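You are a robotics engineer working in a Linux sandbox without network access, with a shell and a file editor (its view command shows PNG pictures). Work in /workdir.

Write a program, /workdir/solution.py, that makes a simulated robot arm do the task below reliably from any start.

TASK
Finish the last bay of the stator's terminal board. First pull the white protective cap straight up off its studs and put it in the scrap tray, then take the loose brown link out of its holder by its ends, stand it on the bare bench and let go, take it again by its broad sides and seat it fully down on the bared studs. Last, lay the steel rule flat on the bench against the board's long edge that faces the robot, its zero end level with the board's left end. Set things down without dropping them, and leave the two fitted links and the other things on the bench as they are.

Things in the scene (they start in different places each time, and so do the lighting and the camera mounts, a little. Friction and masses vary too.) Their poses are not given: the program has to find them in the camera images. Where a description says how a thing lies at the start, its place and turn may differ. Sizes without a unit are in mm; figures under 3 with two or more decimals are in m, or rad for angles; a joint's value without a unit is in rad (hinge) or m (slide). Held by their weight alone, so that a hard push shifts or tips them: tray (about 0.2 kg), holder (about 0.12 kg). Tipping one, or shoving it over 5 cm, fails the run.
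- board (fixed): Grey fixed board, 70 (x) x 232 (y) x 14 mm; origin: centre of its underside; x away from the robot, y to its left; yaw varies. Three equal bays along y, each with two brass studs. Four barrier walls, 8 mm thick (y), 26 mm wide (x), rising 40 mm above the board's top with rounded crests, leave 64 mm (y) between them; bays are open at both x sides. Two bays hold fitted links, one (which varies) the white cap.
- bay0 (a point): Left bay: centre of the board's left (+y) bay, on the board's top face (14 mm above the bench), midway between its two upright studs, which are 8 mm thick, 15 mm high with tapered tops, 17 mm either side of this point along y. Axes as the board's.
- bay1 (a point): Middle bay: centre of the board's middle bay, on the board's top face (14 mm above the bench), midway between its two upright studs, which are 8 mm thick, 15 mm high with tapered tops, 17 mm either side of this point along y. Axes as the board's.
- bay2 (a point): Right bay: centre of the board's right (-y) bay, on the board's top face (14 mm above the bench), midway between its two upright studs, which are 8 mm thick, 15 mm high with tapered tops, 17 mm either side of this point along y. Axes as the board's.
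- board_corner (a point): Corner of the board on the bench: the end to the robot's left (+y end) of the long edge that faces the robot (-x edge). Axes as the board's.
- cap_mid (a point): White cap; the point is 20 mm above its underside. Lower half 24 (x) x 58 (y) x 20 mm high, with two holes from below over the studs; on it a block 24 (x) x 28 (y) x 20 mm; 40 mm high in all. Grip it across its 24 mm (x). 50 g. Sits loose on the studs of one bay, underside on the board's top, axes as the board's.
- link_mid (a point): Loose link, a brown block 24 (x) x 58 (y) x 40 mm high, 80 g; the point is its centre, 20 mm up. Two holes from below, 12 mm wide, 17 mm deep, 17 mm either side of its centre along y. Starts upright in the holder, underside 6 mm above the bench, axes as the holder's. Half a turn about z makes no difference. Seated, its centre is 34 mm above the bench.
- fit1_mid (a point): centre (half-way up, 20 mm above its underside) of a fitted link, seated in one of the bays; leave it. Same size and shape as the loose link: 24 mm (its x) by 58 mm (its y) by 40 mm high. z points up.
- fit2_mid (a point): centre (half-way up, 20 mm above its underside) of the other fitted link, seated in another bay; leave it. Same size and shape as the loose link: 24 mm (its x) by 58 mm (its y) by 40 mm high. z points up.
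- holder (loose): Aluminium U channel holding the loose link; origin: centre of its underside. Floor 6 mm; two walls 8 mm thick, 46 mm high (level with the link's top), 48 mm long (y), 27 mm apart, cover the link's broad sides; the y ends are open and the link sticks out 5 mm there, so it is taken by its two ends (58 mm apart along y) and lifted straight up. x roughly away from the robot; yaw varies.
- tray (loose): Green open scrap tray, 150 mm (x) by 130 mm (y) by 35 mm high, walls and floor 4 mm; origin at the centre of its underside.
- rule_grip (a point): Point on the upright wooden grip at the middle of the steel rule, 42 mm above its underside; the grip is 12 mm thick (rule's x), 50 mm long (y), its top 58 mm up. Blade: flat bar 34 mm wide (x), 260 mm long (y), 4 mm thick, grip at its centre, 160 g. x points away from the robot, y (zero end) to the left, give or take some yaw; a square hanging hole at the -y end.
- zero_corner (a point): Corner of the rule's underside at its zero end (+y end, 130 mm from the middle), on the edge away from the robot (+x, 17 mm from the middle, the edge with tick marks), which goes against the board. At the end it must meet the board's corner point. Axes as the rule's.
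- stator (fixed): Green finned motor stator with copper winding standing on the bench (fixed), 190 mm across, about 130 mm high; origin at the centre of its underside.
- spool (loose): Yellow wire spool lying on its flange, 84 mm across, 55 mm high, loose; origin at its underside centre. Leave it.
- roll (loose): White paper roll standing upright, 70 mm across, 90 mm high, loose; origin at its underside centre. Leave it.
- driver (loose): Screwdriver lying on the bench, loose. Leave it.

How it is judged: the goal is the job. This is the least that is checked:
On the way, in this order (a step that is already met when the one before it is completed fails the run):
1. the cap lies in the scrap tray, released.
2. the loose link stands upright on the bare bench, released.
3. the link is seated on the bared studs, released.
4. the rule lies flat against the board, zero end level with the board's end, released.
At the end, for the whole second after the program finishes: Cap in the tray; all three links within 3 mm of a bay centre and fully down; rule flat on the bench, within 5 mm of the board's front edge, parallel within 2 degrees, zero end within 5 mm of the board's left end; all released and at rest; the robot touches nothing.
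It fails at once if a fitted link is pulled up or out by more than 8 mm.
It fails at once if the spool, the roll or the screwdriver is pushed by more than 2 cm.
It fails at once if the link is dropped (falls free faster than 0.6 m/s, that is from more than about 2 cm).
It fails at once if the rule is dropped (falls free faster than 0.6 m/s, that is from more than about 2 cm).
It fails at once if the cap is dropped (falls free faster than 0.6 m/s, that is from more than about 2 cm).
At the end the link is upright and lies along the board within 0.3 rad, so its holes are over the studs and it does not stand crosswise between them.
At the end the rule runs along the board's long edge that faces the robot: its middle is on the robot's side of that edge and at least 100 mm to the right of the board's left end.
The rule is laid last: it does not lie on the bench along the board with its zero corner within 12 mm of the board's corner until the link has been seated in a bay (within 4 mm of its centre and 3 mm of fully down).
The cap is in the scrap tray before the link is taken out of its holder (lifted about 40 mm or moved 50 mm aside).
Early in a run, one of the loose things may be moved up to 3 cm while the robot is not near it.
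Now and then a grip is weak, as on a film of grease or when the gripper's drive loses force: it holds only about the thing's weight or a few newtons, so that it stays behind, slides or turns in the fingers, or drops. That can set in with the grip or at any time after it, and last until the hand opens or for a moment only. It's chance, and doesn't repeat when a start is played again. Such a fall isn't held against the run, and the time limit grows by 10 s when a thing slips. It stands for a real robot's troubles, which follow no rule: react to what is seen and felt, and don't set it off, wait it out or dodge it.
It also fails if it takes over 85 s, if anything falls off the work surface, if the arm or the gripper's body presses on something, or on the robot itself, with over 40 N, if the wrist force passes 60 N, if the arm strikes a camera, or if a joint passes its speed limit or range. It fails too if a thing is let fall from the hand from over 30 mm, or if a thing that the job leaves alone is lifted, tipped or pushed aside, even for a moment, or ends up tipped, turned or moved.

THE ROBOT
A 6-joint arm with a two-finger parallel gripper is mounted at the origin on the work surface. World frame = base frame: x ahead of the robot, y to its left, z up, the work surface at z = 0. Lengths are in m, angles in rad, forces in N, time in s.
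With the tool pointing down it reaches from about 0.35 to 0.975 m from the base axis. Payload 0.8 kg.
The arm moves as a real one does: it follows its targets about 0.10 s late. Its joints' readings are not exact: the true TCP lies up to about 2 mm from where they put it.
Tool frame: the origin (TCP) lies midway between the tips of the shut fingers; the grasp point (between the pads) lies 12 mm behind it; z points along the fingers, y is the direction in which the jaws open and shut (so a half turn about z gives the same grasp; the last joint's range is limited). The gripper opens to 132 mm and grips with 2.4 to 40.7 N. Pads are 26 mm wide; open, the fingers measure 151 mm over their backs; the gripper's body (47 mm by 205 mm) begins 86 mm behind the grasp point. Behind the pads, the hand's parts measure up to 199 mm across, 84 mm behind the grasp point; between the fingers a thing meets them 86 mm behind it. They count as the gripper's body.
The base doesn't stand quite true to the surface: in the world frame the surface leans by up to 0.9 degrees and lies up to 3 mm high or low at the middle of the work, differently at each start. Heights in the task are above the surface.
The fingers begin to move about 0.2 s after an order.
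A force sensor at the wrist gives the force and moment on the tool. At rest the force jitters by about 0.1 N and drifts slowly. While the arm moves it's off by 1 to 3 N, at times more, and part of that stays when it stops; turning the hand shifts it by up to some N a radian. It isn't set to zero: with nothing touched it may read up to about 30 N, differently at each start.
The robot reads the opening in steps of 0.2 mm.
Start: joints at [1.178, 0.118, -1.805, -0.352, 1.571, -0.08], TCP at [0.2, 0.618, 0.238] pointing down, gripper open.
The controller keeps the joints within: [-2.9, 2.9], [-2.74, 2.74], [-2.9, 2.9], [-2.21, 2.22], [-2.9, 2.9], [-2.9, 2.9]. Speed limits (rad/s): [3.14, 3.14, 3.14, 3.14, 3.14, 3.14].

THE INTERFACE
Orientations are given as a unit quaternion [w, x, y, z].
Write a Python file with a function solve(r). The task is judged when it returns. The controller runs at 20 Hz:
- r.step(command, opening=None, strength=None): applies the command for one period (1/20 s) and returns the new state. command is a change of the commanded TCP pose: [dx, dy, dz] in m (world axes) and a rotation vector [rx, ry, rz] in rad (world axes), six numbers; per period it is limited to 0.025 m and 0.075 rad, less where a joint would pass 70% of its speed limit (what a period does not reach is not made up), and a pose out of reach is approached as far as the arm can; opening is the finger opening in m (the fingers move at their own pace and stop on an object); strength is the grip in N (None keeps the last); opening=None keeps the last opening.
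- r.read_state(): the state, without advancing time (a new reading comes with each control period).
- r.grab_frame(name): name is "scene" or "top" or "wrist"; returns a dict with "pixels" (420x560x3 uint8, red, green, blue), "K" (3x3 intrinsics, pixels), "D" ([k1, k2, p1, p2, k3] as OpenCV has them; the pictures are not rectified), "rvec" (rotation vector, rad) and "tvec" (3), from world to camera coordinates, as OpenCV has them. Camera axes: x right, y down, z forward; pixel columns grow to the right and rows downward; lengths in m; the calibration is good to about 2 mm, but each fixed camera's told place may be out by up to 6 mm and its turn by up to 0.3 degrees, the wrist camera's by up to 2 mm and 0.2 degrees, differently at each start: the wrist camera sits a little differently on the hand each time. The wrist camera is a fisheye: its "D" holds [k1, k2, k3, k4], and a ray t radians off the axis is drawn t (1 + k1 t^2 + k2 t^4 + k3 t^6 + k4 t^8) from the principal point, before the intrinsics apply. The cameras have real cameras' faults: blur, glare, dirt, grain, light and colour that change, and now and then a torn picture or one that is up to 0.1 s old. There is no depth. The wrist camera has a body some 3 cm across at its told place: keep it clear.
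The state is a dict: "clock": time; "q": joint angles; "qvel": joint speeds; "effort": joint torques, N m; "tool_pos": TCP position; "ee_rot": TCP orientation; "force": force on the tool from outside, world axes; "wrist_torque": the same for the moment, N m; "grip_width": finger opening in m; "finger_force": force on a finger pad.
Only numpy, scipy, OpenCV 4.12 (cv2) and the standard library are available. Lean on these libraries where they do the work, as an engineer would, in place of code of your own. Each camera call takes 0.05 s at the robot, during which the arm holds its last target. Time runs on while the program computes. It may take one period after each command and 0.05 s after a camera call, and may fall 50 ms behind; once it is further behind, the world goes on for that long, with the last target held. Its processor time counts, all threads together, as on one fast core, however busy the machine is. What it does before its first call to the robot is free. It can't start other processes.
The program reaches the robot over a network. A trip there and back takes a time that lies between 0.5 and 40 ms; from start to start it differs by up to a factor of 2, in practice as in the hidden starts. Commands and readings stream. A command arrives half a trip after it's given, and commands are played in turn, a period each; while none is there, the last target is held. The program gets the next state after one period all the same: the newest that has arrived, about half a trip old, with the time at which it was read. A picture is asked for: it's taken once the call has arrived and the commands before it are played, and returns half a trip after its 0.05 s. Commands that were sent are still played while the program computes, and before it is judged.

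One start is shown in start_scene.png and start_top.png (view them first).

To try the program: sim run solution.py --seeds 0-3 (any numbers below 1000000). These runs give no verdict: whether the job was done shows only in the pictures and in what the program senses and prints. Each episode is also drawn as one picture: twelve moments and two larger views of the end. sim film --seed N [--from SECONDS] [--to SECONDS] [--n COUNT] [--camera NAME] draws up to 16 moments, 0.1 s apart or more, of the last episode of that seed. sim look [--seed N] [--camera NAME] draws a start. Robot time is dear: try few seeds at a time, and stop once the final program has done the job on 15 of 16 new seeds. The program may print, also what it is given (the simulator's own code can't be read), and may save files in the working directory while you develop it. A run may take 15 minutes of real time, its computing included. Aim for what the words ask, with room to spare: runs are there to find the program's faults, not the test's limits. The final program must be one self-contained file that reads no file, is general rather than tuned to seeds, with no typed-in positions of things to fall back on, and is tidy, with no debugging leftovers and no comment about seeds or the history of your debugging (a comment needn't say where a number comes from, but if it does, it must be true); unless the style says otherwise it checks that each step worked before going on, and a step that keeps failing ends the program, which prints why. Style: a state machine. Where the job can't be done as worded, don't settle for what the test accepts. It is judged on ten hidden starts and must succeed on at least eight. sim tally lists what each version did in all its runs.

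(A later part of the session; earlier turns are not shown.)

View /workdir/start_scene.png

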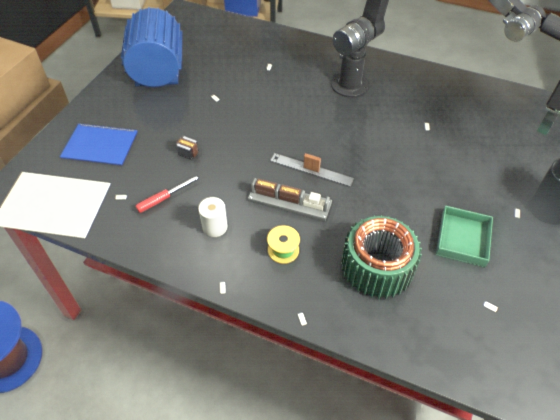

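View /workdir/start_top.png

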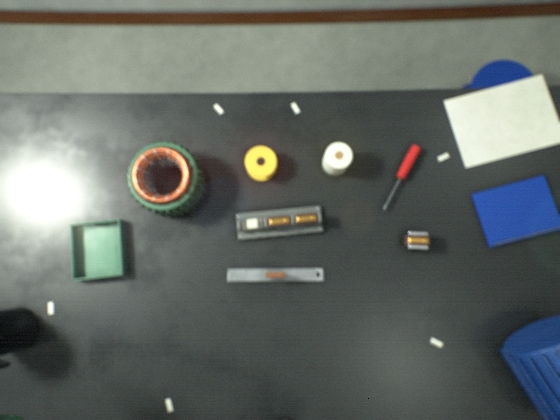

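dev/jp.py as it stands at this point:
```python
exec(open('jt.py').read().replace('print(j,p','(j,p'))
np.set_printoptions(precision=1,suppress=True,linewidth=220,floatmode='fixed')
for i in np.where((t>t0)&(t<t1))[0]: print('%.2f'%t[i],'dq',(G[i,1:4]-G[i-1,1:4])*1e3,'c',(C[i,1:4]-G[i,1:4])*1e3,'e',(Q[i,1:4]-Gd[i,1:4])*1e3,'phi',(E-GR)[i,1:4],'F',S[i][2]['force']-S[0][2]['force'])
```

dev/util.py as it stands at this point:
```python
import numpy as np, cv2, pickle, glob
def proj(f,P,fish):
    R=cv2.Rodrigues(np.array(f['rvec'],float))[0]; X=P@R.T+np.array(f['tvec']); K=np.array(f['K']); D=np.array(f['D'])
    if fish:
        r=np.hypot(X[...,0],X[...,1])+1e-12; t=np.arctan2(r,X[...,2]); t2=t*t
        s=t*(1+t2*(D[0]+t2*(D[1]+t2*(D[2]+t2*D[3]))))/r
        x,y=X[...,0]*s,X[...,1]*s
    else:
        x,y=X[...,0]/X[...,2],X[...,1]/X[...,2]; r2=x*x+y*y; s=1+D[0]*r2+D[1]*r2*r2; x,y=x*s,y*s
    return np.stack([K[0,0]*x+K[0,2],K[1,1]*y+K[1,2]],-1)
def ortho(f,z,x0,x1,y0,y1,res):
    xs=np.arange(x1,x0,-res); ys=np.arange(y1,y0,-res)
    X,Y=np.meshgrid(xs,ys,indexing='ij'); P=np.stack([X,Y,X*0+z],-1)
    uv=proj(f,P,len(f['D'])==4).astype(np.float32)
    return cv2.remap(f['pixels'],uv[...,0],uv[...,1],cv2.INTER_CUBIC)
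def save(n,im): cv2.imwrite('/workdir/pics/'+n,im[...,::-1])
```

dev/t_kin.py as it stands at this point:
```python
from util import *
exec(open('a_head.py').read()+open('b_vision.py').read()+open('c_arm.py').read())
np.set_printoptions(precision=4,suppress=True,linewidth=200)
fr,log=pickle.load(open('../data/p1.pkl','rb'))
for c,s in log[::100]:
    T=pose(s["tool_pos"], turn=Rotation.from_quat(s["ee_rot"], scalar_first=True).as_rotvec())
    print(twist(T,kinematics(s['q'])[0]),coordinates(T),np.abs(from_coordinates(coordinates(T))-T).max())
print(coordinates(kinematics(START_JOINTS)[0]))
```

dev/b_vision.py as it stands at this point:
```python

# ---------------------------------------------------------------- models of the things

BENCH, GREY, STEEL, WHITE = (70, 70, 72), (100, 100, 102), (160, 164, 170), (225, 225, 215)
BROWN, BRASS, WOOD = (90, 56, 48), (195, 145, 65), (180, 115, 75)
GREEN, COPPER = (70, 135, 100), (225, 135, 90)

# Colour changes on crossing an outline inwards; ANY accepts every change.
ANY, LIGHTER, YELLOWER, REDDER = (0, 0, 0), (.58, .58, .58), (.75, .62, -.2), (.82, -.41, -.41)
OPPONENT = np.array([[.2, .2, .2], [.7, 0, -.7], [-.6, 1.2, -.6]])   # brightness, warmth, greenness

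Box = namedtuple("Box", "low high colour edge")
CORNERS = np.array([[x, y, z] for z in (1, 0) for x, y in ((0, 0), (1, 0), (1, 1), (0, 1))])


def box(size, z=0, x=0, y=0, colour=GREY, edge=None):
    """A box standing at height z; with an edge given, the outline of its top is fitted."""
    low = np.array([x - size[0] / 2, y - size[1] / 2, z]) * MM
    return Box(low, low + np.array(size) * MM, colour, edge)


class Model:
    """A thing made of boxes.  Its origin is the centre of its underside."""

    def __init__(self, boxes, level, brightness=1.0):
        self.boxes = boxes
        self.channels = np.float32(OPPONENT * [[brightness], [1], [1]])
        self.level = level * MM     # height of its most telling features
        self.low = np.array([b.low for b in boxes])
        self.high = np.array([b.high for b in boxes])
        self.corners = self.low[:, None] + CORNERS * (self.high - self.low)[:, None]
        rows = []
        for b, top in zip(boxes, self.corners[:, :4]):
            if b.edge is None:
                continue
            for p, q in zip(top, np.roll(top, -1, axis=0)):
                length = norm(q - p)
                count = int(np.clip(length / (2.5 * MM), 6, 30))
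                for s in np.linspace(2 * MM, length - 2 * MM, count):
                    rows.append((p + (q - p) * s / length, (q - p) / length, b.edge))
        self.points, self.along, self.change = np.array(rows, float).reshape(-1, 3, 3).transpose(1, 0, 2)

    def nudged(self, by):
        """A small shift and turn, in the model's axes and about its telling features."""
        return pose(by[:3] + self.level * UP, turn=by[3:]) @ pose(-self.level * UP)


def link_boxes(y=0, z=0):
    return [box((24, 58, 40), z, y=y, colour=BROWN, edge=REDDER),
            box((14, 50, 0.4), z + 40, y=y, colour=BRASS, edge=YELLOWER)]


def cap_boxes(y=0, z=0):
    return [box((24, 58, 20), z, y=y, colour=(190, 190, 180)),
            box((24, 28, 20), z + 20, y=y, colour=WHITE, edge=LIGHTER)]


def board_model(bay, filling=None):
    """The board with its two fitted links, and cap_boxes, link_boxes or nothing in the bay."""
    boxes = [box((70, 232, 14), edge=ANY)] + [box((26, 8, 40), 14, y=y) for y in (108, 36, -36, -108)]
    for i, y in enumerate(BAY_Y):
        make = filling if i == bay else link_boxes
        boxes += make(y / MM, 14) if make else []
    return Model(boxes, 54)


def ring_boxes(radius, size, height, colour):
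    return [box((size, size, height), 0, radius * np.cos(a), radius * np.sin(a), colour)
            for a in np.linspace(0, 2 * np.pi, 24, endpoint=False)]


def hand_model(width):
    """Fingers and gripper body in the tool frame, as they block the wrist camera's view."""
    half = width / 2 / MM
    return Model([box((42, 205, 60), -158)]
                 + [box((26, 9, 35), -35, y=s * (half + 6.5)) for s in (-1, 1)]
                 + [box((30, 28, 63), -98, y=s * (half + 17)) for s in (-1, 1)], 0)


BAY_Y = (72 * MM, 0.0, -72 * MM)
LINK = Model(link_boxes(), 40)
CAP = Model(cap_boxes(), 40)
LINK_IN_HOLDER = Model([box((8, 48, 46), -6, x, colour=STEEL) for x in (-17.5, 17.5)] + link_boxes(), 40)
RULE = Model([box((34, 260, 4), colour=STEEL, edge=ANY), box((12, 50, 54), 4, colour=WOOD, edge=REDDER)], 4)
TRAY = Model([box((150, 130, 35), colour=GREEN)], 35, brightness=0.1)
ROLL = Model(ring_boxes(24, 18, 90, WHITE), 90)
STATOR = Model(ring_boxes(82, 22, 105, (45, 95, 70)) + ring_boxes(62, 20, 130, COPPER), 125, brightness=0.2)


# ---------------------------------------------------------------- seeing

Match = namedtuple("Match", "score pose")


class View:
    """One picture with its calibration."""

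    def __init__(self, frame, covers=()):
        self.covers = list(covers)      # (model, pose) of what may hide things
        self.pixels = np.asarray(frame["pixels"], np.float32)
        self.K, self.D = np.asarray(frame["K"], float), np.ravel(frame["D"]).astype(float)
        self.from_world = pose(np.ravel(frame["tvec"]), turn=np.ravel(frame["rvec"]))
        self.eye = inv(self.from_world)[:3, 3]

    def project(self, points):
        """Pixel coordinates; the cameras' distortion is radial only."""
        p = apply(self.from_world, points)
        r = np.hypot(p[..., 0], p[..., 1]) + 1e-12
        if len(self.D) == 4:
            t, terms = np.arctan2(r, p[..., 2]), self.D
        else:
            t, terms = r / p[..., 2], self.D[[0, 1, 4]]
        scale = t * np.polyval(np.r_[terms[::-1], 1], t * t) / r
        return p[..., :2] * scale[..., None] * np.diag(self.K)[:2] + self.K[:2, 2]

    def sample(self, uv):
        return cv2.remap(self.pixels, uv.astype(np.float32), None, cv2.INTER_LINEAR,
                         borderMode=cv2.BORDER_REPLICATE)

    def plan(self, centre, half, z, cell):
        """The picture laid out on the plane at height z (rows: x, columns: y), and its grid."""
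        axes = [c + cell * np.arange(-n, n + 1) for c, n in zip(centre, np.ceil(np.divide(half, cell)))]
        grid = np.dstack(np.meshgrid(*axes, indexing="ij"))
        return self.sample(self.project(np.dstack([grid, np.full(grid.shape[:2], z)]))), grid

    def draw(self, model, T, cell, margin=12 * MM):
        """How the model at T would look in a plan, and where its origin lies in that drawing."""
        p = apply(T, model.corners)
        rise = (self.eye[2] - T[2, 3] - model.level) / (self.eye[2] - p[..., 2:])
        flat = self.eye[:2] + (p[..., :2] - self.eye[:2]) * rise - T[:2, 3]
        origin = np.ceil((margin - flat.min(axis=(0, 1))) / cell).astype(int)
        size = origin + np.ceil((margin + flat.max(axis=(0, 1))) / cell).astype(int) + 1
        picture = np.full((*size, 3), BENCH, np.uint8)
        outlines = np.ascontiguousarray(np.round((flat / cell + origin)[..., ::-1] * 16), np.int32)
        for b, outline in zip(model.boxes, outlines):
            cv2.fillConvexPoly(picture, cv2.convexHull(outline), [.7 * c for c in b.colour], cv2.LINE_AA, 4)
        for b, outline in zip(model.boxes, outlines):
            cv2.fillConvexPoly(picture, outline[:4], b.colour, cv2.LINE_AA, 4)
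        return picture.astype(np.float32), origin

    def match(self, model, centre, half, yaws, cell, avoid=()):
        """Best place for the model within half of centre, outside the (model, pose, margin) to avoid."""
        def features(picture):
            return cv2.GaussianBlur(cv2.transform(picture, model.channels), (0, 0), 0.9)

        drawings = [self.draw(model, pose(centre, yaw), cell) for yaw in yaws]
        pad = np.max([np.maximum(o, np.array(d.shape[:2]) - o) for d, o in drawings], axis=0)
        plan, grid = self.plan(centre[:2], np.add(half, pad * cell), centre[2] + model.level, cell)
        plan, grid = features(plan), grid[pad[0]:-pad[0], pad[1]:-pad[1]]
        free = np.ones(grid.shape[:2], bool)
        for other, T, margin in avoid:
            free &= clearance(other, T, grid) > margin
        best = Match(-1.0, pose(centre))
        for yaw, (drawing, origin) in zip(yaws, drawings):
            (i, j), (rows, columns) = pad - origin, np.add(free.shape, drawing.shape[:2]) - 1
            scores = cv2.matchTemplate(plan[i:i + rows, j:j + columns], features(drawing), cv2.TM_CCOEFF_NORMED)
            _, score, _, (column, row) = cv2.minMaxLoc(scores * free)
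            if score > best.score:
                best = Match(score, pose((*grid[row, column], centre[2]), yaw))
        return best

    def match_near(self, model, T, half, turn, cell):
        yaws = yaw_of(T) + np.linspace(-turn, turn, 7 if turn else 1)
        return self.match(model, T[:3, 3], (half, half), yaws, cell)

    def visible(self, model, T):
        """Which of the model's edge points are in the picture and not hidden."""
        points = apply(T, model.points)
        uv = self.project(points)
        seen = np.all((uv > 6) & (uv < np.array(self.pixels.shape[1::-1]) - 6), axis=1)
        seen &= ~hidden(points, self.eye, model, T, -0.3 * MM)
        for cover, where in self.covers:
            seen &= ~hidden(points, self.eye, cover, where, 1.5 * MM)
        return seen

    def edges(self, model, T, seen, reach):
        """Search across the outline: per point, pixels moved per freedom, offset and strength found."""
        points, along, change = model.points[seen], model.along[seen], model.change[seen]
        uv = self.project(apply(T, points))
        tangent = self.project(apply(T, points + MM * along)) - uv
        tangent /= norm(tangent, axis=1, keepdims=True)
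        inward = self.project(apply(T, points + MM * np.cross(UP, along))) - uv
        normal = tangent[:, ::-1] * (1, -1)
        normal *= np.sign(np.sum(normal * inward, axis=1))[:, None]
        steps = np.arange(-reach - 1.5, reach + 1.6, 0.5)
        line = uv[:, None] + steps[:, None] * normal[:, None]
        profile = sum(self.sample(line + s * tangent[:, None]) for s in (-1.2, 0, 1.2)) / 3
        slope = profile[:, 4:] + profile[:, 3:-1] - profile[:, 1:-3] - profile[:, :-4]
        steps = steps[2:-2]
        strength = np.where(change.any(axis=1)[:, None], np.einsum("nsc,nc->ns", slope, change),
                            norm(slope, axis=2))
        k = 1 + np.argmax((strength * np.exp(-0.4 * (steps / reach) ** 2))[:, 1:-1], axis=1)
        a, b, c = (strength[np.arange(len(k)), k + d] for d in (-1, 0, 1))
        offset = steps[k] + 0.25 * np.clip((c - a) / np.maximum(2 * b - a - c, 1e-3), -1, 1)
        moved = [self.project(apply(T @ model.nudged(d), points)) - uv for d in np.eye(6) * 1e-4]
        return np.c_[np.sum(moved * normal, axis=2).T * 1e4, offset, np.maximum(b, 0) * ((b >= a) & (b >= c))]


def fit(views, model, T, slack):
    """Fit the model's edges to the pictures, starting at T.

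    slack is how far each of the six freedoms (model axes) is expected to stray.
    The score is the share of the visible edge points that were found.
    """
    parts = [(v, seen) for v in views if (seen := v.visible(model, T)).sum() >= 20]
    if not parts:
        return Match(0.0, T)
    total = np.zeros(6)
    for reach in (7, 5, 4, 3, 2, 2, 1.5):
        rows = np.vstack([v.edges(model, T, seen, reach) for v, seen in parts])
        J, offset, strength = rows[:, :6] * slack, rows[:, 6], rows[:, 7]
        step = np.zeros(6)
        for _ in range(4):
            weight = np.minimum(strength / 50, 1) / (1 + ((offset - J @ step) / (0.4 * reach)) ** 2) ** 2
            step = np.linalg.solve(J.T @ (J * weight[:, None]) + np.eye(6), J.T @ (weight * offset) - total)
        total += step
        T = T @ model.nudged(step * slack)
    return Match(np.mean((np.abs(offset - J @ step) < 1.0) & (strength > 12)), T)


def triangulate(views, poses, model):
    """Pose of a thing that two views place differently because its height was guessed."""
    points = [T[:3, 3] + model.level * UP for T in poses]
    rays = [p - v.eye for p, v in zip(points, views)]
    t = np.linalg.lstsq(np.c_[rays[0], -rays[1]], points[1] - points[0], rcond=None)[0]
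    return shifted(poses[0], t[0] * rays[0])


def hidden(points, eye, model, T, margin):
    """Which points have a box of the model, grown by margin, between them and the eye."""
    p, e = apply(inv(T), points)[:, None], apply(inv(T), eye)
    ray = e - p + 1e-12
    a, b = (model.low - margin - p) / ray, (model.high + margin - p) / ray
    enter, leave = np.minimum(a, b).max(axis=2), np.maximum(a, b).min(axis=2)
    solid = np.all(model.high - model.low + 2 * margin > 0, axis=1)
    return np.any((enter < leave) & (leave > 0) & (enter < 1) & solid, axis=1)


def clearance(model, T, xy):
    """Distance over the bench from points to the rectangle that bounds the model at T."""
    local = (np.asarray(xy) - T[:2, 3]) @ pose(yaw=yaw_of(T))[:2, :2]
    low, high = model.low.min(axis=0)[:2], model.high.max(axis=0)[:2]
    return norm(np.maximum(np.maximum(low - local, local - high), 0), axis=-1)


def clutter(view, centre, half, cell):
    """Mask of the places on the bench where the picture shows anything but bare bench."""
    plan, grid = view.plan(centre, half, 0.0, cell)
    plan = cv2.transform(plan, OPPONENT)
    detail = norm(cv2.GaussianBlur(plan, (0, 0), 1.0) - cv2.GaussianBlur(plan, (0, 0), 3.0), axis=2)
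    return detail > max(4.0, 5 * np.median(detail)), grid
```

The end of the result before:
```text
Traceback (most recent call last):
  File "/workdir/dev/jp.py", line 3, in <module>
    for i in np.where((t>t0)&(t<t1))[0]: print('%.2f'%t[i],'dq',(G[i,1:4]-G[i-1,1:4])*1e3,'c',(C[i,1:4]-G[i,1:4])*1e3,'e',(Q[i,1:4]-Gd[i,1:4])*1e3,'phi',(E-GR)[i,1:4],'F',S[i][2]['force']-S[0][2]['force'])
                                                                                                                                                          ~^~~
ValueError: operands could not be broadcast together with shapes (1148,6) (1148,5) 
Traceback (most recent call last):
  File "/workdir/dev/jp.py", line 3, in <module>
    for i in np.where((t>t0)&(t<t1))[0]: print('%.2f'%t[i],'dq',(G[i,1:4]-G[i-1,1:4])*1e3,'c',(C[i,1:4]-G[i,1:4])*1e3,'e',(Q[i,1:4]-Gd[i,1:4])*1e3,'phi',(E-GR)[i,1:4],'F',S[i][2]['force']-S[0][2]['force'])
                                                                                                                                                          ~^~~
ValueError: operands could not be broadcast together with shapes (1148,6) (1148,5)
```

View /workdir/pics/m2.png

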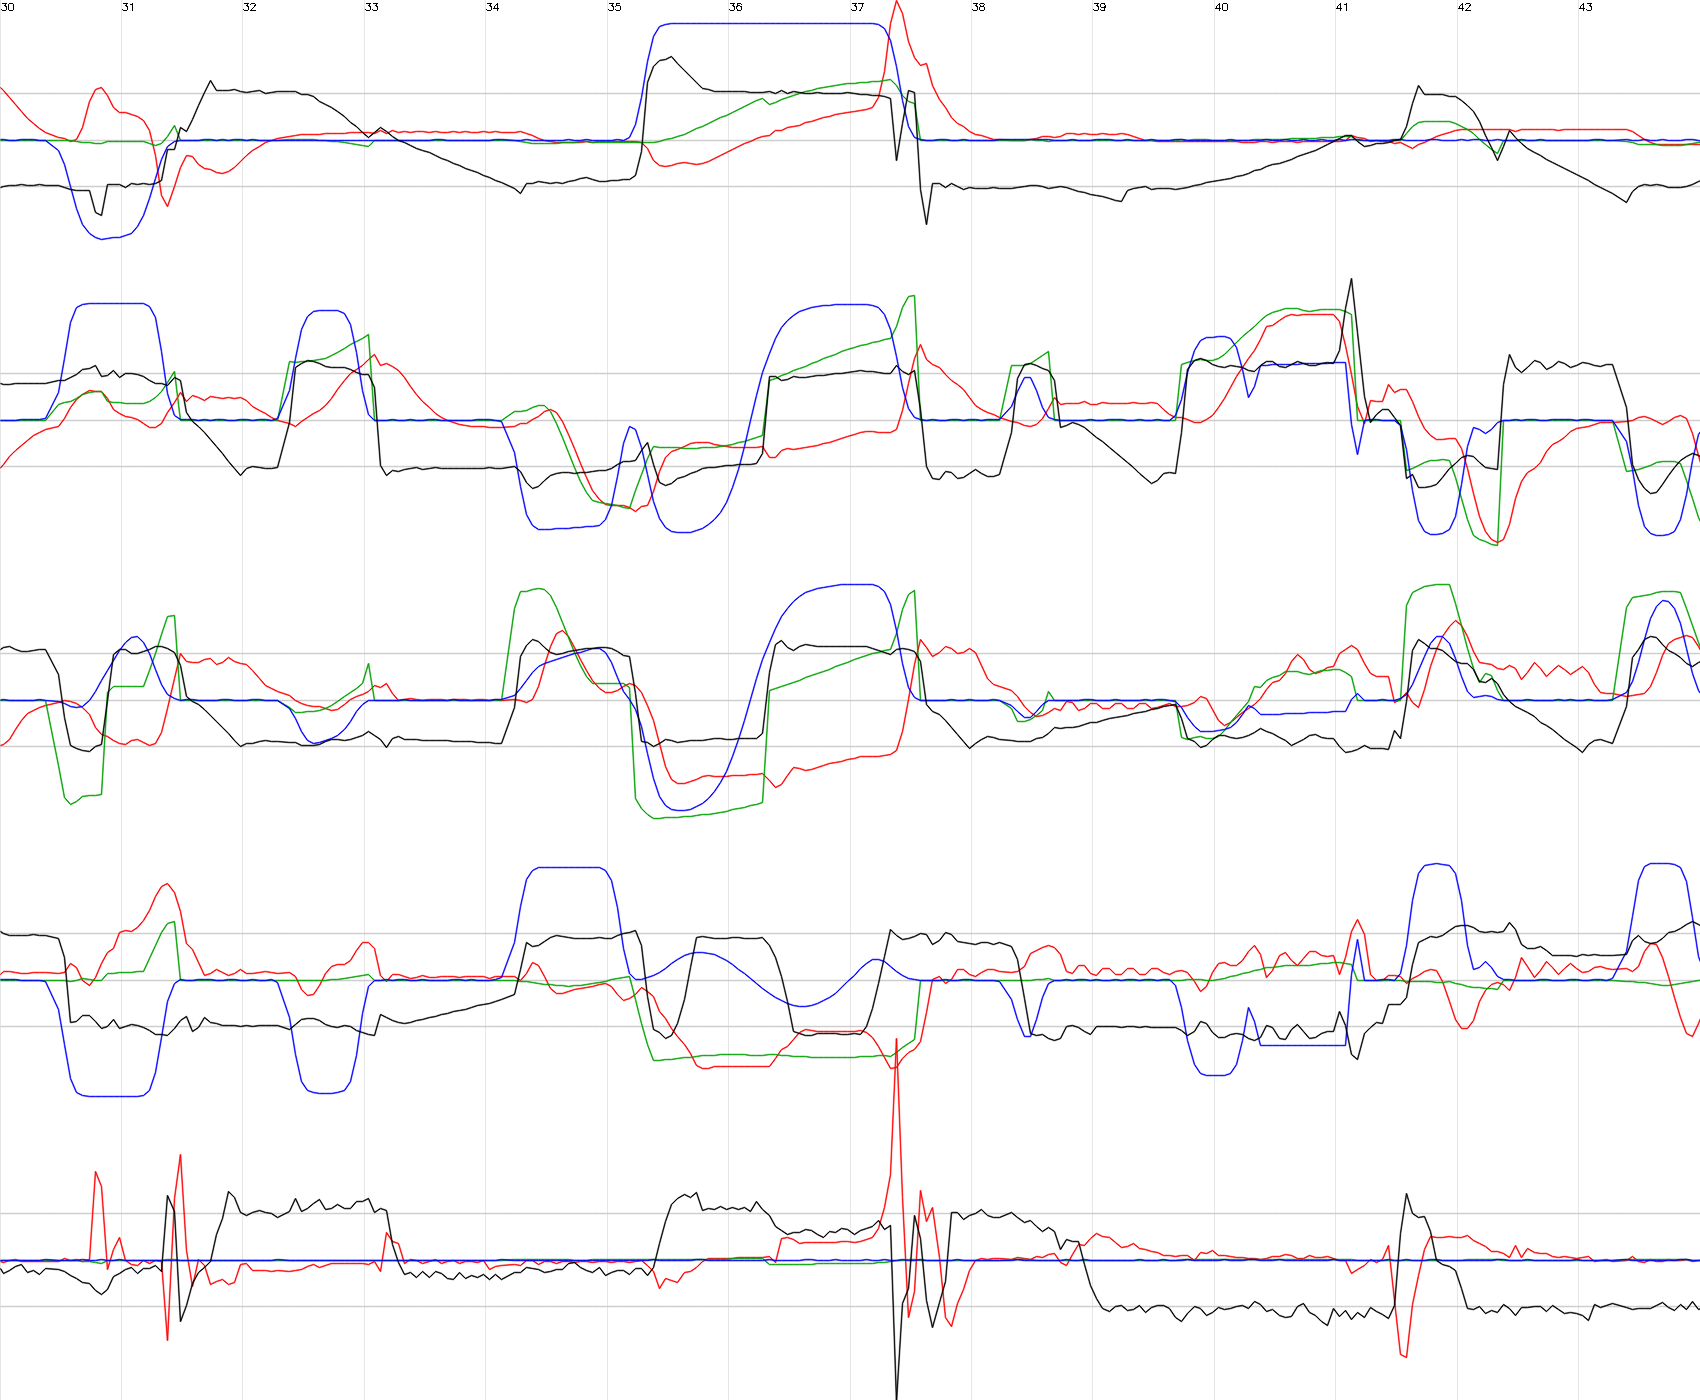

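```bash
cd /workdir/dev; cat > jp.py <<'E'
exec(open('jt.py').read().replace('print(j,p','(j,p'))
np.set_printoptions(precision=1,suppress=True,linewidth=220,floatmode='fixed')
Cd=np.stack([np.interp(t-.085,t,C[:,j]) for j in range(6)],1)
for a,b in ((t0,t1),):
  for i in np.where((t>a)&(t<b))[0]:
    print('%.2f'%t[i],' | '.join('dC %6.2f c %5.1f e %5.1f phi %5.2f I %5.1f'%((C[i,j]-C[i-1,j])*1e3,(C[i,j]-G[i,j])*1e3,(Q[i,j]-Gd[i,j])*1e3,E[i,j]-GR[i,j],((E[i,j]-GR[i,j])/k-(Cd[i,j]-Q[i,j]))*1e3) for j,k in ((1,1500),(2,600))),S[i][2]['force']-S[0][2]['force'])
E
python3 jp.py 223015350 33.9 35.4; echo;  python3 jp.py 223015350 39.2 42.5; echo; python3 jp.py 223015350 30.2 31.7
```

```text
33.93 dC   0.00 c   0.0 e  -0.7 phi -4.67 I  -3.8 | dC   0.00 c   0.0 e   0.0 phi -3.26 I  -5.4 [-0.7  0.4 -0.3]
33.98 dC  -0.00 c   0.0 e  -0.7 phi -4.67 I  -3.9 | dC   0.00 c   0.0 e   0.0 phi -3.28 I  -5.4 [-0.6  0.4 -0.5]
34.03 dC   0.00 c   0.0 e  -0.8 phi -4.57 I  -3.8 | dC   0.00 c   0.0 e  -0.0 phi -3.30 I  -5.5 [-0.9  0.2 -0.4]
34.08 dC   0.00 c   0.0 e  -0.8 phi -4.67 I  -3.9 | dC   0.00 c   0.0 e   0.0 phi -3.33 I  -5.5 [-0.5  0.4 -0.6]
34.13 dC  -0.00 c   0.0 e  -0.8 phi -4.67 I  -3.9 | dC   0.00 c   0.0 e  -0.0 phi -3.33 I  -5.6 [-0.6  0.5 -0.2]
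34.23 dC   0.27 c   0.9 e  -0.7 phi -4.45 I  -3.8 | dC   9.86 c   9.8 e   0.0 phi -0.59 I  -2.4 [-0.6  0.4 -0.4]
34.28 dC  -2.47 c   1.0 e  -0.4 phi -4.93 I  -4.3 | dC   2.22 c  11.6 e  -0.1 phi  3.38 I  -0.8 [-0.5  0.4 -0.5]
34.33 dC  -5.47 c   1.1 e  -0.3 phi -6.01 I  -5.2 | dC   0.85 c  11.7 e  -0.3 phi  4.22 I  -3.6 [-0.7  0.2 -1.3]
34.38 dC  -8.29 c   1.3 e   0.0 phi -6.58 I  -5.4 | dC   1.47 c  11.8 e   0.1 phi  4.65 I  -3.8 [-0.9  0.1 -2.0]
34.43 dC -10.09 c   1.6 e   0.4 phi -6.37 I  -5.0 | dC   1.91 c  12.0 e   1.5 phi  4.49 I  -2.8 [-0.6  0.2 -2.2]
34.48 dC -10.90 c   1.5 e   0.9 phi -5.87 I  -4.4 | dC   1.81 c  11.9 e   3.6 phi  4.05 I  -1.5 [-0.4  0.7 -1.3]
34.53 dC -11.33 c   0.9 e   1.2 phi -5.39 I  -4.0 | dC   1.37 c  11.2 e   5.8 phi  3.68 I  -0.1 [ 0.1  0.9 -0.9]
34.58 dC -11.73 c  -0.3 e   0.8 phi -5.18 I  -3.9 | dC   0.95 c   9.9 e   7.2 phi  3.50 I   1.3 [-0.7 -0.2 -0.5]
34.63 dC -11.95 c  -1.9 e  -0.2 phi -5.11 I  -4.1 | dC   0.72 c   8.3 e   7.5 phi  3.56 I   2.6 [-0.7 -0.1  0.1]
34.68 dC -11.92 c  -3.5 e  -1.5 phi -5.11 I  -4.1 | dC   0.75 c   6.6 e   6.8 phi  3.72 I   3.6 [-0.2 -0.3 -0.8]
34.73 dC -11.71 c  -5.1 e  -3.1 phi -5.12 I  -4.1 | dC   0.97 c   5.1 e   5.7 phi  3.85 I   4.3 [-0.7 -0.1 -1.3]
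34.78 dC -11.41 c  -6.5 e  -4.6 phi -5.07 I  -4.0 | dC   1.29 c   3.7 e   4.3 phi  3.91 I   4.7 [-1.2 -0.1 -1.1]
34.83 dC -11.09 c  -7.8 e  -6.2 phi -5.04 I  -4.0 | dC   1.62 c   2.5 e   3.1 phi  3.95 I   5.1 [-1.1 -0.0 -1.3]
34.88 dC -10.54 c  -8.7 e  -7.5 phi -4.99 I  -3.9 | dC   2.17 c   1.8 e   2.0 phi  3.98 I   5.3 [-0.2 -0.8 -2.1]
34.93 dC  -9.67 c  -8.8 e  -8.6 phi -4.90 I  -3.8 | dC   3.00 c   1.8 e   1.2 phi  4.03 I   5.6 [-0.4 -0.3 -0.7]
34.98 dC  -8.98 c  -8.9 e  -9.1 phi -4.90 I  -3.7 | dC   2.99 c   1.8 e   0.8 phi  4.06 I   5.8 [-0.7  0.0 -0.6]
35.03 dC  -7.26 c  -9.0 e  -9.2 phi -4.70 I  -3.5 | dC   2.50 c   1.8 e   0.8 phi  3.95 I   5.6 [-0.5 -0.7 -1.3]
35.08 dC  -4.73 c  -9.2 e  -9.1 phi -4.29 I  -3.0 | dC   1.63 c   1.8 e   1.0 phi  3.72 I   5.4 [-0.0 -0.2 -1.0]
35.13 dC  -2.25 c  -9.3 e  -9.1 phi -3.98 I  -2.7 | dC   0.72 c   1.7 e   1.5 phi  3.47 I   5.4 [-0.3 -0.1 -0.5]
35.18 dC  -0.63 c  -9.5 e  -9.4 phi -3.97 I  -2.9 | dC  -0.18 c   1.4 e   1.8 phi  3.38 I   5.7 [-0.6 -0.0 -1.0]
35.23 dC   1.74 c  -7.6 e  -9.8 phi -3.91 I  -3.0 | dC -12.14 c -10.6 e   1.5 phi  0.51 I   0.7 [-0.8  0.3 -0.6]
35.28 dC   0.89 c  -5.8 e  -9.3 phi -2.94 I  -2.4 | dC  -1.86 c -11.6 e   0.8 phi -3.19 I  -2.3 [-0.4  0.2 -1.2]
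35.33 dC  -0.49 c  -4.1 e  -9.2 phi -2.14 I  -3.6 | dC  -2.73 c -12.2 e  -0.6 phi -3.30 I   4.7 [-0.3  0.2 -0.9]
35.38 dC  -2.94 c  -2.9 e  -7.7 phi -4.25 I  -5.2 | dC  -4.45 c -12.7 e  -2.2 phi -3.58 I   3.6 [-0.0  0.5 -1.1]

39.23 dC   0.00 c   0.0 e   1.7 phi -3.62 I  -0.7 | dC   0.00 c   0.0 e  -0.3 phi -1.28 I  -2.5 [-0.5  0.8 -0.8]
39.28 dC   0.00 c   0.0 e   1.8 phi -4.10 I  -0.9 | dC   0.00 c   0.0 e  -0.9 phi -1.18 I  -2.9 [-1.0  0.5 -1.1]
39.33 dC  -0.00 c   0.0 e   1.8 phi -4.62 I  -1.2 | dC   0.00 c   0.0 e  -0.9 phi -1.04 I  -2.6 [-0.9  0.9 -1.2]
39.38 dC  -0.00 c   0.0 e   1.7 phi -5.12 I  -1.7 | dC  -0.00 c   0.0 e  -0.4 phi -0.93 I  -1.9 [-0.6  0.8 -0.9]
39.43 dC   0.00 c   0.0 e   1.7 phi -5.60 I  -2.0 | dC   0.00 c   0.0 e  -0.4 phi -0.87 I  -1.9 [-0.4  0.6 -0.8]
39.48 dC  -0.00 c   0.0 e   1.8 phi -6.10 I  -2.2 | dC  -0.00 c   0.0 e  -0.9 phi -0.76 I  -2.1 [-0.8  0.7 -1.1]
39.53 dC   0.00 c   0.0 e   1.8 phi -5.81 I  -2.1 | dC   0.00 c   0.0 e  -0.8 phi -0.63 I  -1.9 [-0.6  0.5 -1.0]
39.58 dC  -0.00 c   0.0 e   1.2 phi -5.15 I  -2.3 | dC   0.00 c   0.0 e  -0.6 phi -0.52 I  -1.4 [-0.4  0.4 -1.1]
39.63 dC   0.00 c   0.0 e   0.6 phi -5.09 I  -2.8 | dC   0.00 c   0.0 e  -0.4 phi -0.44 I  -1.2 [-0.2  0.4 -0.8]
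39.68 dC  -0.00 c   0.0 e   0.3 phi -5.20 I  -3.2 | dC  -0.00 c   0.0 e  -0.7 phi -0.35 I  -1.2 [-0.5  0.5 -0.9]
39.73 dC   6.41 c   6.0 e   0.2 phi -1.24 I  -0.6 | dC  -4.16 c  -4.0 e  -0.7 phi -1.40 I  -3.1 [-0.6  0.7 -1.0]
39.78 dC   2.02 c   6.2 e   0.1 phi  4.85 I   1.5 | dC  -0.87 c  -4.2 e  -0.6 phi -2.95 I  -4.3 [-0.7  0.6 -0.9]
39.83 dC   3.79 c   6.4 e  -0.3 phi  5.74 I  -2.5 | dC  -1.01 c  -4.0 e  -0.2 phi -3.20 I  -1.5 [-1.0  0.6 -0.8]
39.88 dC   5.05 c   6.5 e  -0.2 phi  5.93 I  -2.6 | dC  -1.58 c  -3.9 e   0.4 phi -3.63 I  -1.5 [-0.7  0.0 -0.6]
39.93 dC   5.34 c   6.4 e   0.0 phi  5.74 I  -2.6 | dC  -1.93 c  -4.1 e   0.1 phi -3.51 I  -1.7 [-0.3 -0.3 -0.6]
39.98 dC   5.43 c   6.4 e   0.5 phi  5.34 I  -2.4 | dC  -1.81 c  -4.2 e  -1.0 phi -3.09 I  -2.1 [-0.7 -0.2 -1.5]
40.03 dC   5.74 c   6.6 e   1.3 phi  5.12 I  -1.7 | dC  -1.42 c  -3.9 e  -2.2 phi -2.78 I  -2.7 [ 0.2 -0.5 -1.6]
40.08 dC   6.09 c   7.1 e   2.4 phi  5.10 I  -0.7 | dC  -1.01 c  -3.3 e  -2.7 phi -2.77 I  -3.2 [-1.4 -0.1 -1.6]
40.13 dC   6.28 c   7.7 e   3.5 phi  5.23 I   0.2 | dC  -0.79 c  -2.4 e  -2.4 phi -2.90 I  -3.6 [-0.9  0.9 -1.1]
40.18 dC   5.85 c   8.3 e   4.6 phi  5.20 I   0.9 | dC  -0.62 c  -1.6 e  -1.8 phi -2.97 I  -3.8 [-0.6  1.1 -1.7]
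40.23 dC   4.39 c   8.9 e   5.7 phi  5.02 I   1.1 | dC  -0.28 c  -0.9 e  -1.3 phi -2.89 I  -3.9 [-0.2  1.8 -0.7]
40.28 dC   2.46 c   9.5 e   6.5 phi  4.75 I   1.2 | dC   0.21 c  -0.2 e  -0.9 phi -2.71 I  -4.0 [-0.0  0.9 -0.9]
40.33 dC   1.04 c  10.0 e   7.4 phi  4.66 I   1.5 | dC   1.57 c   1.5 e  -0.5 phi -2.48 I  -3.9 [-0.4  0.4 -1.0]
40.38 dC   3.83 c  10.7 e   8.6 phi  5.23 I   2.5 | dC  -0.93 c   1.4 e   0.1 phi -2.17 I  -3.8 [-0.7  0.4 -0.7]
40.43 dC   3.74 c  11.2 e  10.1 phi  5.63 I   3.6 | dC  -0.10 c   2.1 e   1.2 phi -2.40 I  -4.3 [-0.2  0.5 -0.6]
40.48 dC   3.49 c  11.5 e  10.2 phi  5.61 I   3.1 | dC  -0.43 c   2.4 e   1.9 phi -2.61 I  -4.0 [-0.4  0.5 -0.9]
40.53 dC   3.40 c  11.7 e  10.7 phi  5.17 I   2.8 | dC  -0.51 c   2.7 e   2.1 phi -2.88 I  -4.9 [-0.8  0.5 -1.4]
40.58 dC   3.49 c  11.9 e  11.1 phi  5.09 I   2.9 | dC  -0.38 c   3.0 e   2.9 phi -3.14 I  -4.9 [-0.4  0.2 -1.5]
40.63 dC   3.27 c  12.0 e  11.3 phi  5.40 I   3.1 | dC  -0.68 c   3.1 e   4.2 phi -3.53 I  -4.5 [-0.5  0.2 -1.0]
40.68 dC   3.22 c  11.9 e  11.2 phi  5.60 I   3.0 | dC  -0.77 c   3.1 e   4.8 phi -3.32 I  -3.7 [-0.3  0.1 -0.9]
40.73 dC   3.07 c  11.7 e  11.3 phi  5.46 I   3.0 | dC  -0.95 c   2.8 e   4.3 phi -3.05 I  -3.9 [-0.3  0.2 -1.4]
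40.78 dC   3.19 c  11.6 e  11.3 phi  5.25 I   3.0 | dC  -0.77 c   2.7 e   3.3 phi -2.71 I  -4.2 [-0.6  1.2 -0.7]
40.83 dC   3.41 c  11.7 e  11.3 phi  5.27 I   3.2 | dC  -0.48 c   3.0 e   2.9 phi -2.69 I  -4.4 [-0.3  0.7 -0.9]
40.88 dC   3.44 c  11.9 e  11.3 phi  5.41 I   3.2 | dC  -0.46 c   3.2 e   3.1 phi -2.87 I  -4.5 [-0.9  0.9 -0.6]
40.93 dC   3.33 c  11.9 e  11.3 phi  5.50 I   3.2 | dC  -0.62 c   3.2 e   3.5 phi -2.98 I  -4.5 [-0.7  0.3 -0.6]
40.98 dC   3.34 c  11.9 e  11.3 phi  5.47 I   3.1 | dC  -0.62 c   3.2 e   3.6 phi -2.96 I  -4.5 [-0.5  0.6 -0.2]
41.03 dC   3.35 c  11.9 e  10.5 phi  6.71 I   3.1 | dC  -0.60 c   3.3 e   5.0 phi -3.61 I  -4.3 [0.0 0.8 0.6]
41.08 dC   3.12 c  11.6 e   7.9 phi 10.73 I   3.2 | dC  -0.95 c   2.9 e   5.4 phi -4.02 I  -4.6 [-9.8 -2.8 14.5]
41.13 dC   3.04 c  11.3 e   4.9 phi 13.62 I   2.2 | dC  -1.04 c   2.5 e   5.8 phi -3.96 I  -4.0 [-17.0  -5.0  24.0]
41.18 dC -15.14 c   0.0 e   1.4 phi  8.40 I  -4.5 | dC  -1.79 c   0.0 e   5.4 phi -3.84 I  -3.8 [-19.3  -5.8  27.2]
41.23 dC  -0.00 c   0.0 e  -0.4 phi  2.27 I  -6.8 | dC   0.00 c   0.0 e   3.9 phi -3.47 I  -3.7 [-9.5 -2.7 13.1]
41.28 dC   0.00 c   0.0 e   2.1 phi -0.23 I   1.9 | dC   0.00 c   0.0 e   2.8 phi -3.72 I  -3.4 [-6.0 -1.3  8.9]
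41.33 dC  -0.00 c   0.0 e   2.0 phi  0.49 I   2.3 | dC  -0.00 c   0.0 e   2.6 phi -3.70 I  -3.6 [-5.9 -1.3  8.9]
41.38 dC   0.00 c   0.0 e   2.0 phi  1.04 I   2.7 | dC   0.00 c   0.0 e   2.6 phi -3.76 I  -3.7 [-6.0 -1.4  9.1]
41.43 dC  -0.00 c   0.0 e   3.8 phi  1.00 I   4.5 | dC   0.00 c   0.0 e   2.5 phi -3.84 I  -3.9 [ 0.0  1.0 -0.1]
41.48 dC   0.00 c   0.0 e   3.0 phi  0.28 I   3.2 | dC   0.00 c   0.0 e  -0.3 phi -2.33 I  -4.2 [-1.3 -0.4  0.3]
41.53 dC  -0.00 c   0.0 e   3.3 phi -0.57 I   2.9 | dC  -0.00 c   0.0 e   0.0 phi -2.98 I  -4.9 [-0.7  0.2 -0.2]
41.58 dC  -5.96 c  -5.4 e   3.2 phi -5.64 I  -0.5 | dC  10.24 c  10.1 e   0.8 phi -0.12 I   0.6 [-0.2  0.0 -0.2]
41.63 dC  -2.50 c  -5.2 e   2.0 phi -5.28 I   0.1 | dC   1.89 c  11.5 e  -0.2 phi  3.84 I   3.1 [-0.7  0.0 -1.5]
41.68 dC  -5.76 c  -4.9 e   0.4 phi -6.52 I   1.4 | dC   1.47 c  11.8 e  -0.8 phi  4.70 I  -3.5 [-1.2  0.8 -1.4]
41.73 dC  -9.66 c  -4.5 e  -0.9 phi -6.49 I  -0.1 | dC   2.38 c  12.2 e   1.1 phi  4.33 I  -3.3 [-1.1  1.0 -0.6]
41.78 dC -13.14 c  -4.4 e  -1.7 phi -6.46 I  -1.2 | dC   3.02 c  12.3 e   3.6 phi  3.94 I  -1.8 [-0.9  1.1 -1.0]
41.83 dC -14.88 c  -4.3 e  -2.0 phi -6.20 I  -1.7 | dC   3.71 c  12.3 e   5.4 phi  4.01 I  -0.1 [-0.3  0.2 -1.1]
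41.88 dC -14.63 c  -4.3 e  -2.1 phi -5.56 I  -1.4 | dC   3.97 c  12.4 e   6.8 phi  3.84 I   0.9 [-0.4 -0.8 -0.6]
41.93 dC -12.58 c  -4.3 e  -1.9 phi -4.66 I  -0.8 | dC   3.64 c  12.3 e   7.9 phi  3.38 I   1.2 [-0.4  1.2  0.3]
41.98 dC -11.05 c  -6.2 e  -2.0 phi -4.19 I  -0.5 | dC   0.84 c  10.3 e   8.5 phi  2.96 I   1.1 [-0.2  0.6 -0.2]
42.03 dC  -7.63 c  -8.4 e  -3.1 phi -3.63 I  -0.6 | dC  -0.55 c   7.9 e   8.0 phi  2.82 I   1.0 [-0.4  0.6 -0.2]
42.08 dC  -4.56 c -10.6 e  -5.2 phi -3.40 I  -0.6 | dC  -1.59 c   5.6 e   6.8 phi  2.83 I   1.9 [-1.3 -0.2  0.3]
42.13 dC  -2.28 c -12.4 e  -7.9 phi -3.49 I  -1.1 | dC  -2.02 c   3.4 e   5.1 phi  2.37 I   1.9 [-1.0  0.4  0.4]
42.18 dC  -0.65 c -12.8 e -10.3 phi -4.12 I  -1.9 | dC  -1.44 c   1.8 e   4.0 phi  1.45 I   1.5 [-0.7  0.3 -0.2]
42.23 dC  -1.04 c -13.1 e -11.9 phi -4.60 I  -2.5 | dC   1.31 c   2.9 e   3.9 phi  1.36 I   3.3 [-0.5  0.2 -0.0]
42.28 dC  -1.00 c -13.3 e -12.9 phi -4.64 I  -3.1 | dC  -0.03 c   2.6 e   3.8 phi  1.69 I   4.5 [-0.2  0.2  0.1]
42.33 dC  -0.47 c -13.5 e -13.1 phi -4.74 I  -3.1 | dC  -1.49 c   1.0 e   3.4 phi  1.27 I   2.7 [-0.2  0.5 -0.2]
42.38 dC  13.50 c   0.0 e -12.8 phi  3.43 I   2.9 | dC  -1.01 c   0.0 e   3.3 phi  0.44 I   1.9 [-0.5  0.5 -0.1]
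42.43 dC  -0.00 c   0.0 e -11.2 phi  6.27 I   2.5 | dC  -0.00 c   0.0 e   3.7 phi -0.13 I   2.8 [-0.6  0.4  0.4]
42.48 dC   0.00 c   0.0 e  -8.4 phi  5.07 I  -5.0 | dC   0.00 c   0.0 e   3.4 phi -0.48 I   2.6 [ 0.2 -0.2 -0.2]

30.23 dC   0.00 c   0.0 e  -2.2 phi  3.50 I   0.2 | dC   0.00 c   0.0 e  -1.5 phi  3.77 I   4.8 [-0.4  0.5 -0.4]
30.27 dC  -0.00 c   0.0 e  -1.7 phi  3.49 I   0.6 | dC   0.00 c   0.0 e  -1.1 phi  3.85 I   5.3 [-0.4  0.6 -0.4]
30.32 dC   0.00 c   0.0 e  -1.3 phi  3.49 I   1.0 | dC   0.00 c   0.0 e  -0.9 phi  3.88 I   5.6 [-0.4  0.6 -0.5]
30.38 dC  -0.00 c   0.0 e  -1.1 phi  3.48 I   1.3 | dC   0.00 c   0.0 e  -0.6 phi  3.86 I   5.8 [-0.3  0.7 -0.4]
30.48 dC   2.12 c   1.7 e  -0.7 phi  3.79 I   1.4 | dC  -7.09 c  -7.1 e  -0.2 phi  2.01 I   4.6 [-0.3  0.7 -0.3]
30.53 dC   2.29 c   1.8 e   0.1 phi  3.77 I   1.5 | dC  -3.49 c -10.4 e  -0.1 phi -1.36 I   2.5 [-0.3  0.4 -0.4]
30.58 dC   5.43 c   2.0 e   1.3 phi  4.09 I   2.3 | dC  -1.08 c -11.2 e  -0.1 phi -3.50 I   2.1 [-0.1  0.6  0.1]
30.63 dC   9.99 c   2.3 e   2.2 phi  4.35 I   3.3 | dC  -0.05 c -10.9 e  -0.3 phi -3.71 I   4.2 [-0.2  0.3  0.3]
30.68 dC  15.05 c   2.7 e   2.8 phi  4.87 I   3.9 | dC   0.08 c -10.4 e  -0.8 phi -3.93 I   3.8 [-0.5  0.8  0.5]
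30.73 dC  19.55 c   2.9 e   3.2 phi  4.98 I   4.1 | dC  -0.17 c -10.3 e  -1.5 phi -3.96 I   2.6 [-1.2  1.0  0.2]
30.78 dC  23.08 c   3.0 e   3.0 phi  5.22 I   3.8 | dC   0.24 c -10.2 e  -2.9 phi -3.60 I   1.4 [-2.5  0.1  1.0]
30.83 dC  25.12 c   3.1 e   3.1 phi  4.24 I   3.0 | dC   0.79 c -10.1 e  -3.7 phi -3.44 I   0.8 [-1.3 -0.3 -0.6]
30.88 dC  24.78 c   2.0 e   2.3 phi  4.24 I   2.1 | dC  12.28 c   0.8 e  -3.9 phi -0.06 I   6.1 [-1.2  0.8  0.2]
30.93 dC  26.15 c   1.9 e   1.1 phi  4.73 I   1.5 | dC   2.57 c   1.5 e  -4.4 phi  3.53 I   8.3 [ 0.1 -0.2 -0.9]
30.98 dC  26.50 c   1.8 e   0.7 phi  4.13 I   1.5 | dC   2.52 c   1.5 e  -4.7 phi  3.92 I   0.8 [-0.1 -0.6 -1.0]
31.03 dC  26.75 c   1.8 e   0.4 phi  4.49 I   1.5 | dC   3.11 c   1.5 e  -4.7 phi  3.88 I   0.3 [-0.8  0.8 -1.0]
31.08 dC  26.44 c   1.8 e   0.2 phi  4.51 I   1.4 | dC   3.62 c   1.4 e  -4.4 phi  3.60 I   0.2 [ 0.7  0.3 -0.7]
31.13 dC  24.73 c   1.7 e   0.0 phi  4.40 I   1.1 | dC   3.86 c   1.4 e  -4.3 phi  3.57 I   0.2 [ 0.1  0.1 -1.4]
31.18 dC  21.27 c   1.7 e  -0.4 phi  4.15 I   0.6 | dC   3.68 c   1.4 e  -4.5 phi  3.71 I   0.2 [-0.1  1.0 -0.5]
31.23 dC  16.69 c   2.0 e  -0.8 phi  3.85 I   0.0 | dC   4.77 c   3.1 e  -4.9 phi  3.92 I   0.2 [-0.7  1.5  0.2]
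31.28 dC  11.37 c   2.4 e  -0.8 phi  3.55 I  -0.2 | dC   4.03 c   5.0 e  -4.6 phi  4.09 I   0.2 [ 0.3  1.0 -0.4]
31.33 dC   6.64 c   3.1 e  -0.3 phi  3.52 I  -0.1 | dC   3.20 c   7.0 e  -3.4 phi  4.15 I  -0.2 [-0.8  0.7 -0.9]
31.38 dC   3.41 c   4.1 e   0.8 phi  3.34 I   0.4 | dC   2.43 c   8.9 e  -0.9 phi  3.95 I   0.1 [-2.4 -0.9 -0.3]
31.43 dC   1.64 c   5.2 e   1.9 phi  4.08 I   1.3 | dC   0.25 c   9.0 e   2.3 phi  3.63 I   0.8 [-0.6  0.3  1.0]
31.48 dC  -5.18 c   0.0 e   3.0 phi  3.81 I   1.1 | dC  -9.05 c   0.0 e   5.0 phi  2.67 I   0.5 [ 0.4  1.0 -0.3]
31.53 dC   0.00 c   0.0 e   2.0 phi  0.72 I  -1.2 | dC   0.00 c   0.0 e   4.1 phi  0.27 I  -1.8 [-0.5  1.1 -0.3]
31.58 dC   0.00 c   0.0 e   2.6 phi -0.16 I   2.5 | dC   0.00 c   0.0 e   4.0 phi -0.13 I   3.8 [-0.4  0.3 -1.1]
31.63 dC  -0.00 c   0.0 e   2.5 phi -0.64 I   2.0 | dC   0.00 c   0.0 e   4.1 phi -0.34 I   3.5 [-0.2  0.6 -0.8]
31.68 dC  -0.00 c   0.0 e   2.1 phi -1.23 I   1.3 | dC  -0.00 c   0.0 e   4.3 phi -0.74 I   3.1 [-0.6  0.4 -0.3]
```

```bash
cd /workdir/dev; sed -i 's/box((14, 50, 0.4)/box((12, 50, 0.4)/' b_vision.py; cat > cal.py <<'E'
from util import *
exec(open('a_head.py').read()+open('b_vision.py').read()+open('c_arm.py').read())
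np.set_printoptions(precision=2,suppress=True,linewidth=200)
L=pickle.load(open('../data/run_223015350.pkl','rb'))
def tool(s): return pose(s["tool_pos"], turn=Rotation.from_quat(s["ee_rot"], scalar_first=True).as_rotvec())
def V(L,i): f=L['frames'][i]; return View(f,[(hand_model(f['state']['grip_width']),tool(f['state']))])
def rep(vs,m,T):
    r=fit(vs,m,T,np.array([.004,.004,.006,.008,.008,.05])); print('score %.2f'%r.score,r.pose[:3,3]*1e3)
    for v in vs:
        seen=v.visible(m,r.pose); e=v.edges(m,r.pose,seen,2.5); key=np.c_[m.change[seen][:,0],np.round(m.along[seen][:,:2])]
        print('  ',' | '.join('%s %.2f(%.0f)'%(k,np.median(e[(key==k).all(1),6]),np.median(e[(key==k).all(1),7])) for k in np.unique(key,axis=0)))
rep([V(L,8),V(L,9)],LINK,L['fits'][6]['T']);rep([V(L,12),V(L,13)],LINK,L['fits'][10]['T']);rep([V(L,14)],LINK,L['fits'][11]['T']);rep([V(L,11)],LINK,L['fits'][7]['T'] if 0 else L['fits'][8]['T0']);rep([V(L,16)],LINK,L['fits'][14]['T'])
print(L['fits'][14]['T0'][:3,3]*1e3)
rep([V(L,2)],board_model(0,cap_boxes),L['fits'][1]['T']);rep([V(L,15)],board_model(0),L['fits'][1]['T']);rep([V(L,17),V(L,18)],RULE,L['fits'][16]['T'])
for l in (L,pickle.load(open('../data/run_222805600.pkl','rb'))):
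    print(np.median([twist(np.eye(4),inv(tool(f['state']))@inv(View(f).from_world))*1e3 for f in l['frames'][2:]],axis=0))
E
python3 cal.py
```

```text
score 0.77 [ 529.61 -362.03    6.28]
   [ 0.75 -1.    0.  ] 0.48(114) | [ 0.75  0.   -1.  ] -0.04(94) | [0.75 0.   1.  ] 0.14(134) | [0.75 1.   0.  ] 0.00(92) | [ 0.82 -1.    0.  ] 0.14(21) | [ 0.82  0.   -1.  ] -1.05(0) | [0.82 0.   1.  ] -0.45(29) | [0.82 1.   0.  ] -0.34(21)
   [ 0.75 -1.    0.  ] -0.09(100) | [ 0.75  0.   -1.  ] 0.06(84) | [0.75 0.   1.  ] 0.05(117) | [0.75 1.   0.  ] 0.99(100) | [ 0.82 -1.    0.  ] -0.60(22) | [ 0.82  0.   -1.  ] -0.03(27) | [0.82 0.   1.  ] -0.71(17) | [0.82 1.   0.  ] 0.69(19)
score 0.76 [ 377.48 -329.05    1.8 ]
   [ 0.75 -1.    0.  ] 0.35(127) | [ 0.75  0.   -1.  ] 0.05(113) | [0.75 0.   1.  ] -0.09(211) | [0.75 1.   0.  ] 0.20(97) | [ 0.82 -1.    0.  ] 0.01(20) | [ 0.82  0.   -1.  ] -0.32(18) | [0.82 0.   1.  ] 0.31(17) | [0.82 1.   0.  ] -0.32(22)
   [ 0.75 -1.    0.  ] 0.01(115) | [ 0.75  0.   -1.  ] 0.12(132) | [0.75 0.   1.  ] 0.12(225) | [0.75 1.   0.  ] 0.93(114) | [ 0.82 -1.    0.  ] -0.25(20) | [ 0.82  0.   -1.  ] -0.04(17) | [0.82 0.   1.  ] 0.04(13) | [0.82 1.   0.  ] -0.05(13)
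score 0.61 [ 377.91 -328.05    0.68]
   [ 0.75 -1.    0.  ] 0.12(99) | [ 0.75  0.   -1.  ] -0.08(86) | [0.75 0.   1.  ] -0.08(139) | [0.75 1.   0.  ] 0.07(126) | [ 0.82 -1.    0.  ] -0.06(19) | [ 0.82  0.   -1.  ] -0.32(9) | [0.82 0.   1.  ] -0.14(13) | [0.82 1.   0.  ] -1.18(11)
score 0.62 [ 371.91 -330.38   63.85]
   [ 0.75 -1.    0.  ] 0.14(90) | [ 0.75  0.   -1.  ] -0.14(68) | [0.75 0.   1.  ] -0.16(112) | [0.75 1.   0.  ] 0.08(73) | [ 0.82  0.   -1.  ] -0.41(16) | [0.82 0.   1.  ] 2.75(0) | [0.82 1.   0.  ] 0.25(12)
score 0.76 [517.56 207.19  11.51]
   [ 0.75 -1.    0.  ] 0.08(92) | [ 0.75  0.   -1.  ] 0.06(107) | [0.75 0.   1.  ] -0.04(154) | [0.75 1.   0.  ] 0.03(109) | [ 0.82 -1.    0.  ] -0.22(22) | [ 0.82  0.   -1.  ] -0.35(20) | [0.82 0.   1.  ] -0.02(20) | [0.82 1.   0.  ] -1.03(20)
[515.36 205.52  13.66]
score 0.81 [524.48 134.17  -0.61]
   [ 0. -1.  0.] 0.09(110) | [ 0.  0. -1.] -0.13(124) | [0. 0. 1.] -0.03(211) | [0. 1. 0.] 0.14(76) | [ 0.58 -1.    0.  ] 1.25(0) | [ 0.58  0.   -1.  ] 0.99(320) | [0.58 0.   1.  ] 0.03(441) | [0.58 1.   0.  ] 1.10(184) | [ 0.75 -1.    0.  ] 0.00(111) | [ 0.75  0.   -1.  ] -0.01(123) | [0.75 0.   1.  ] -0.23(159) | [0.75 1.   0.  ] 0.00(101) | [ 0.82 -1.    0.  ] -0.26(13) | [ 0.82  0.   -1.  ] -0.05(23) | [0.82 0.   1.  ] 0.16(24) | [0.82 1.   0.  ] -0.34(27)
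score 0.84 [524.47 134.25  -0.3 ]
   [ 0. -1.  0.] -1.25(0) | [ 0.  0. -1.] 0.03(132) | [0. 0. 1.] 0.07(217) | [0. 1. 0.] 0.04(112) | [ 0.75 -1.    0.  ] 0.16(117) | [ 0.75  0.   -1.  ] -0.05(114) | [0.75 0.   1.  ] -0.44(189) | [0.75 1.   0.  ] 0.20(104) | [ 0.82 -1.    0.  ] -0.39(17) | [ 0.82  0.   -1.  ] -0.20(22) | [0.82 0.   1.  ] 0.14(20) | [0.82 1.   0.  ] -0.50(23)
score 0.82 [ 446.23 -136.34    0.6 ]
   [ 0. -1.  0.] 0.12(212) | [ 0.  0. -1.] -0.28(288) | [0. 0. 1.] -0.09(289) | [0. 1. 0.] 0.01(173) | [ 0.82 -1.    0.  ] 0.23(44) | [ 0.82  0.   -1.  ] 0.05(35) | [0.82 0.   1.  ] 0.12(44) | [0.82 1.   0.  ] 0.60(45)
   [ 0.  0. -1.] -0.10(271) | [0. 0. 1.] -0.39(315) | [0. 1. 0.] 0.07(201) | [ 0.82 -1.    0.  ] 0.75(0) | [ 0.82  0.   -1.  ] 0.46(33) | [0.82 0.   1.  ] 0.01(44) | [0.82 1.   0.  ] 0.41(21)
[  72.1    -2.05 -165.78 -203.39 -202.86 1561.32]
[  72.13   -2.02 -165.82 -203.23 -202.84 1561.51]
```

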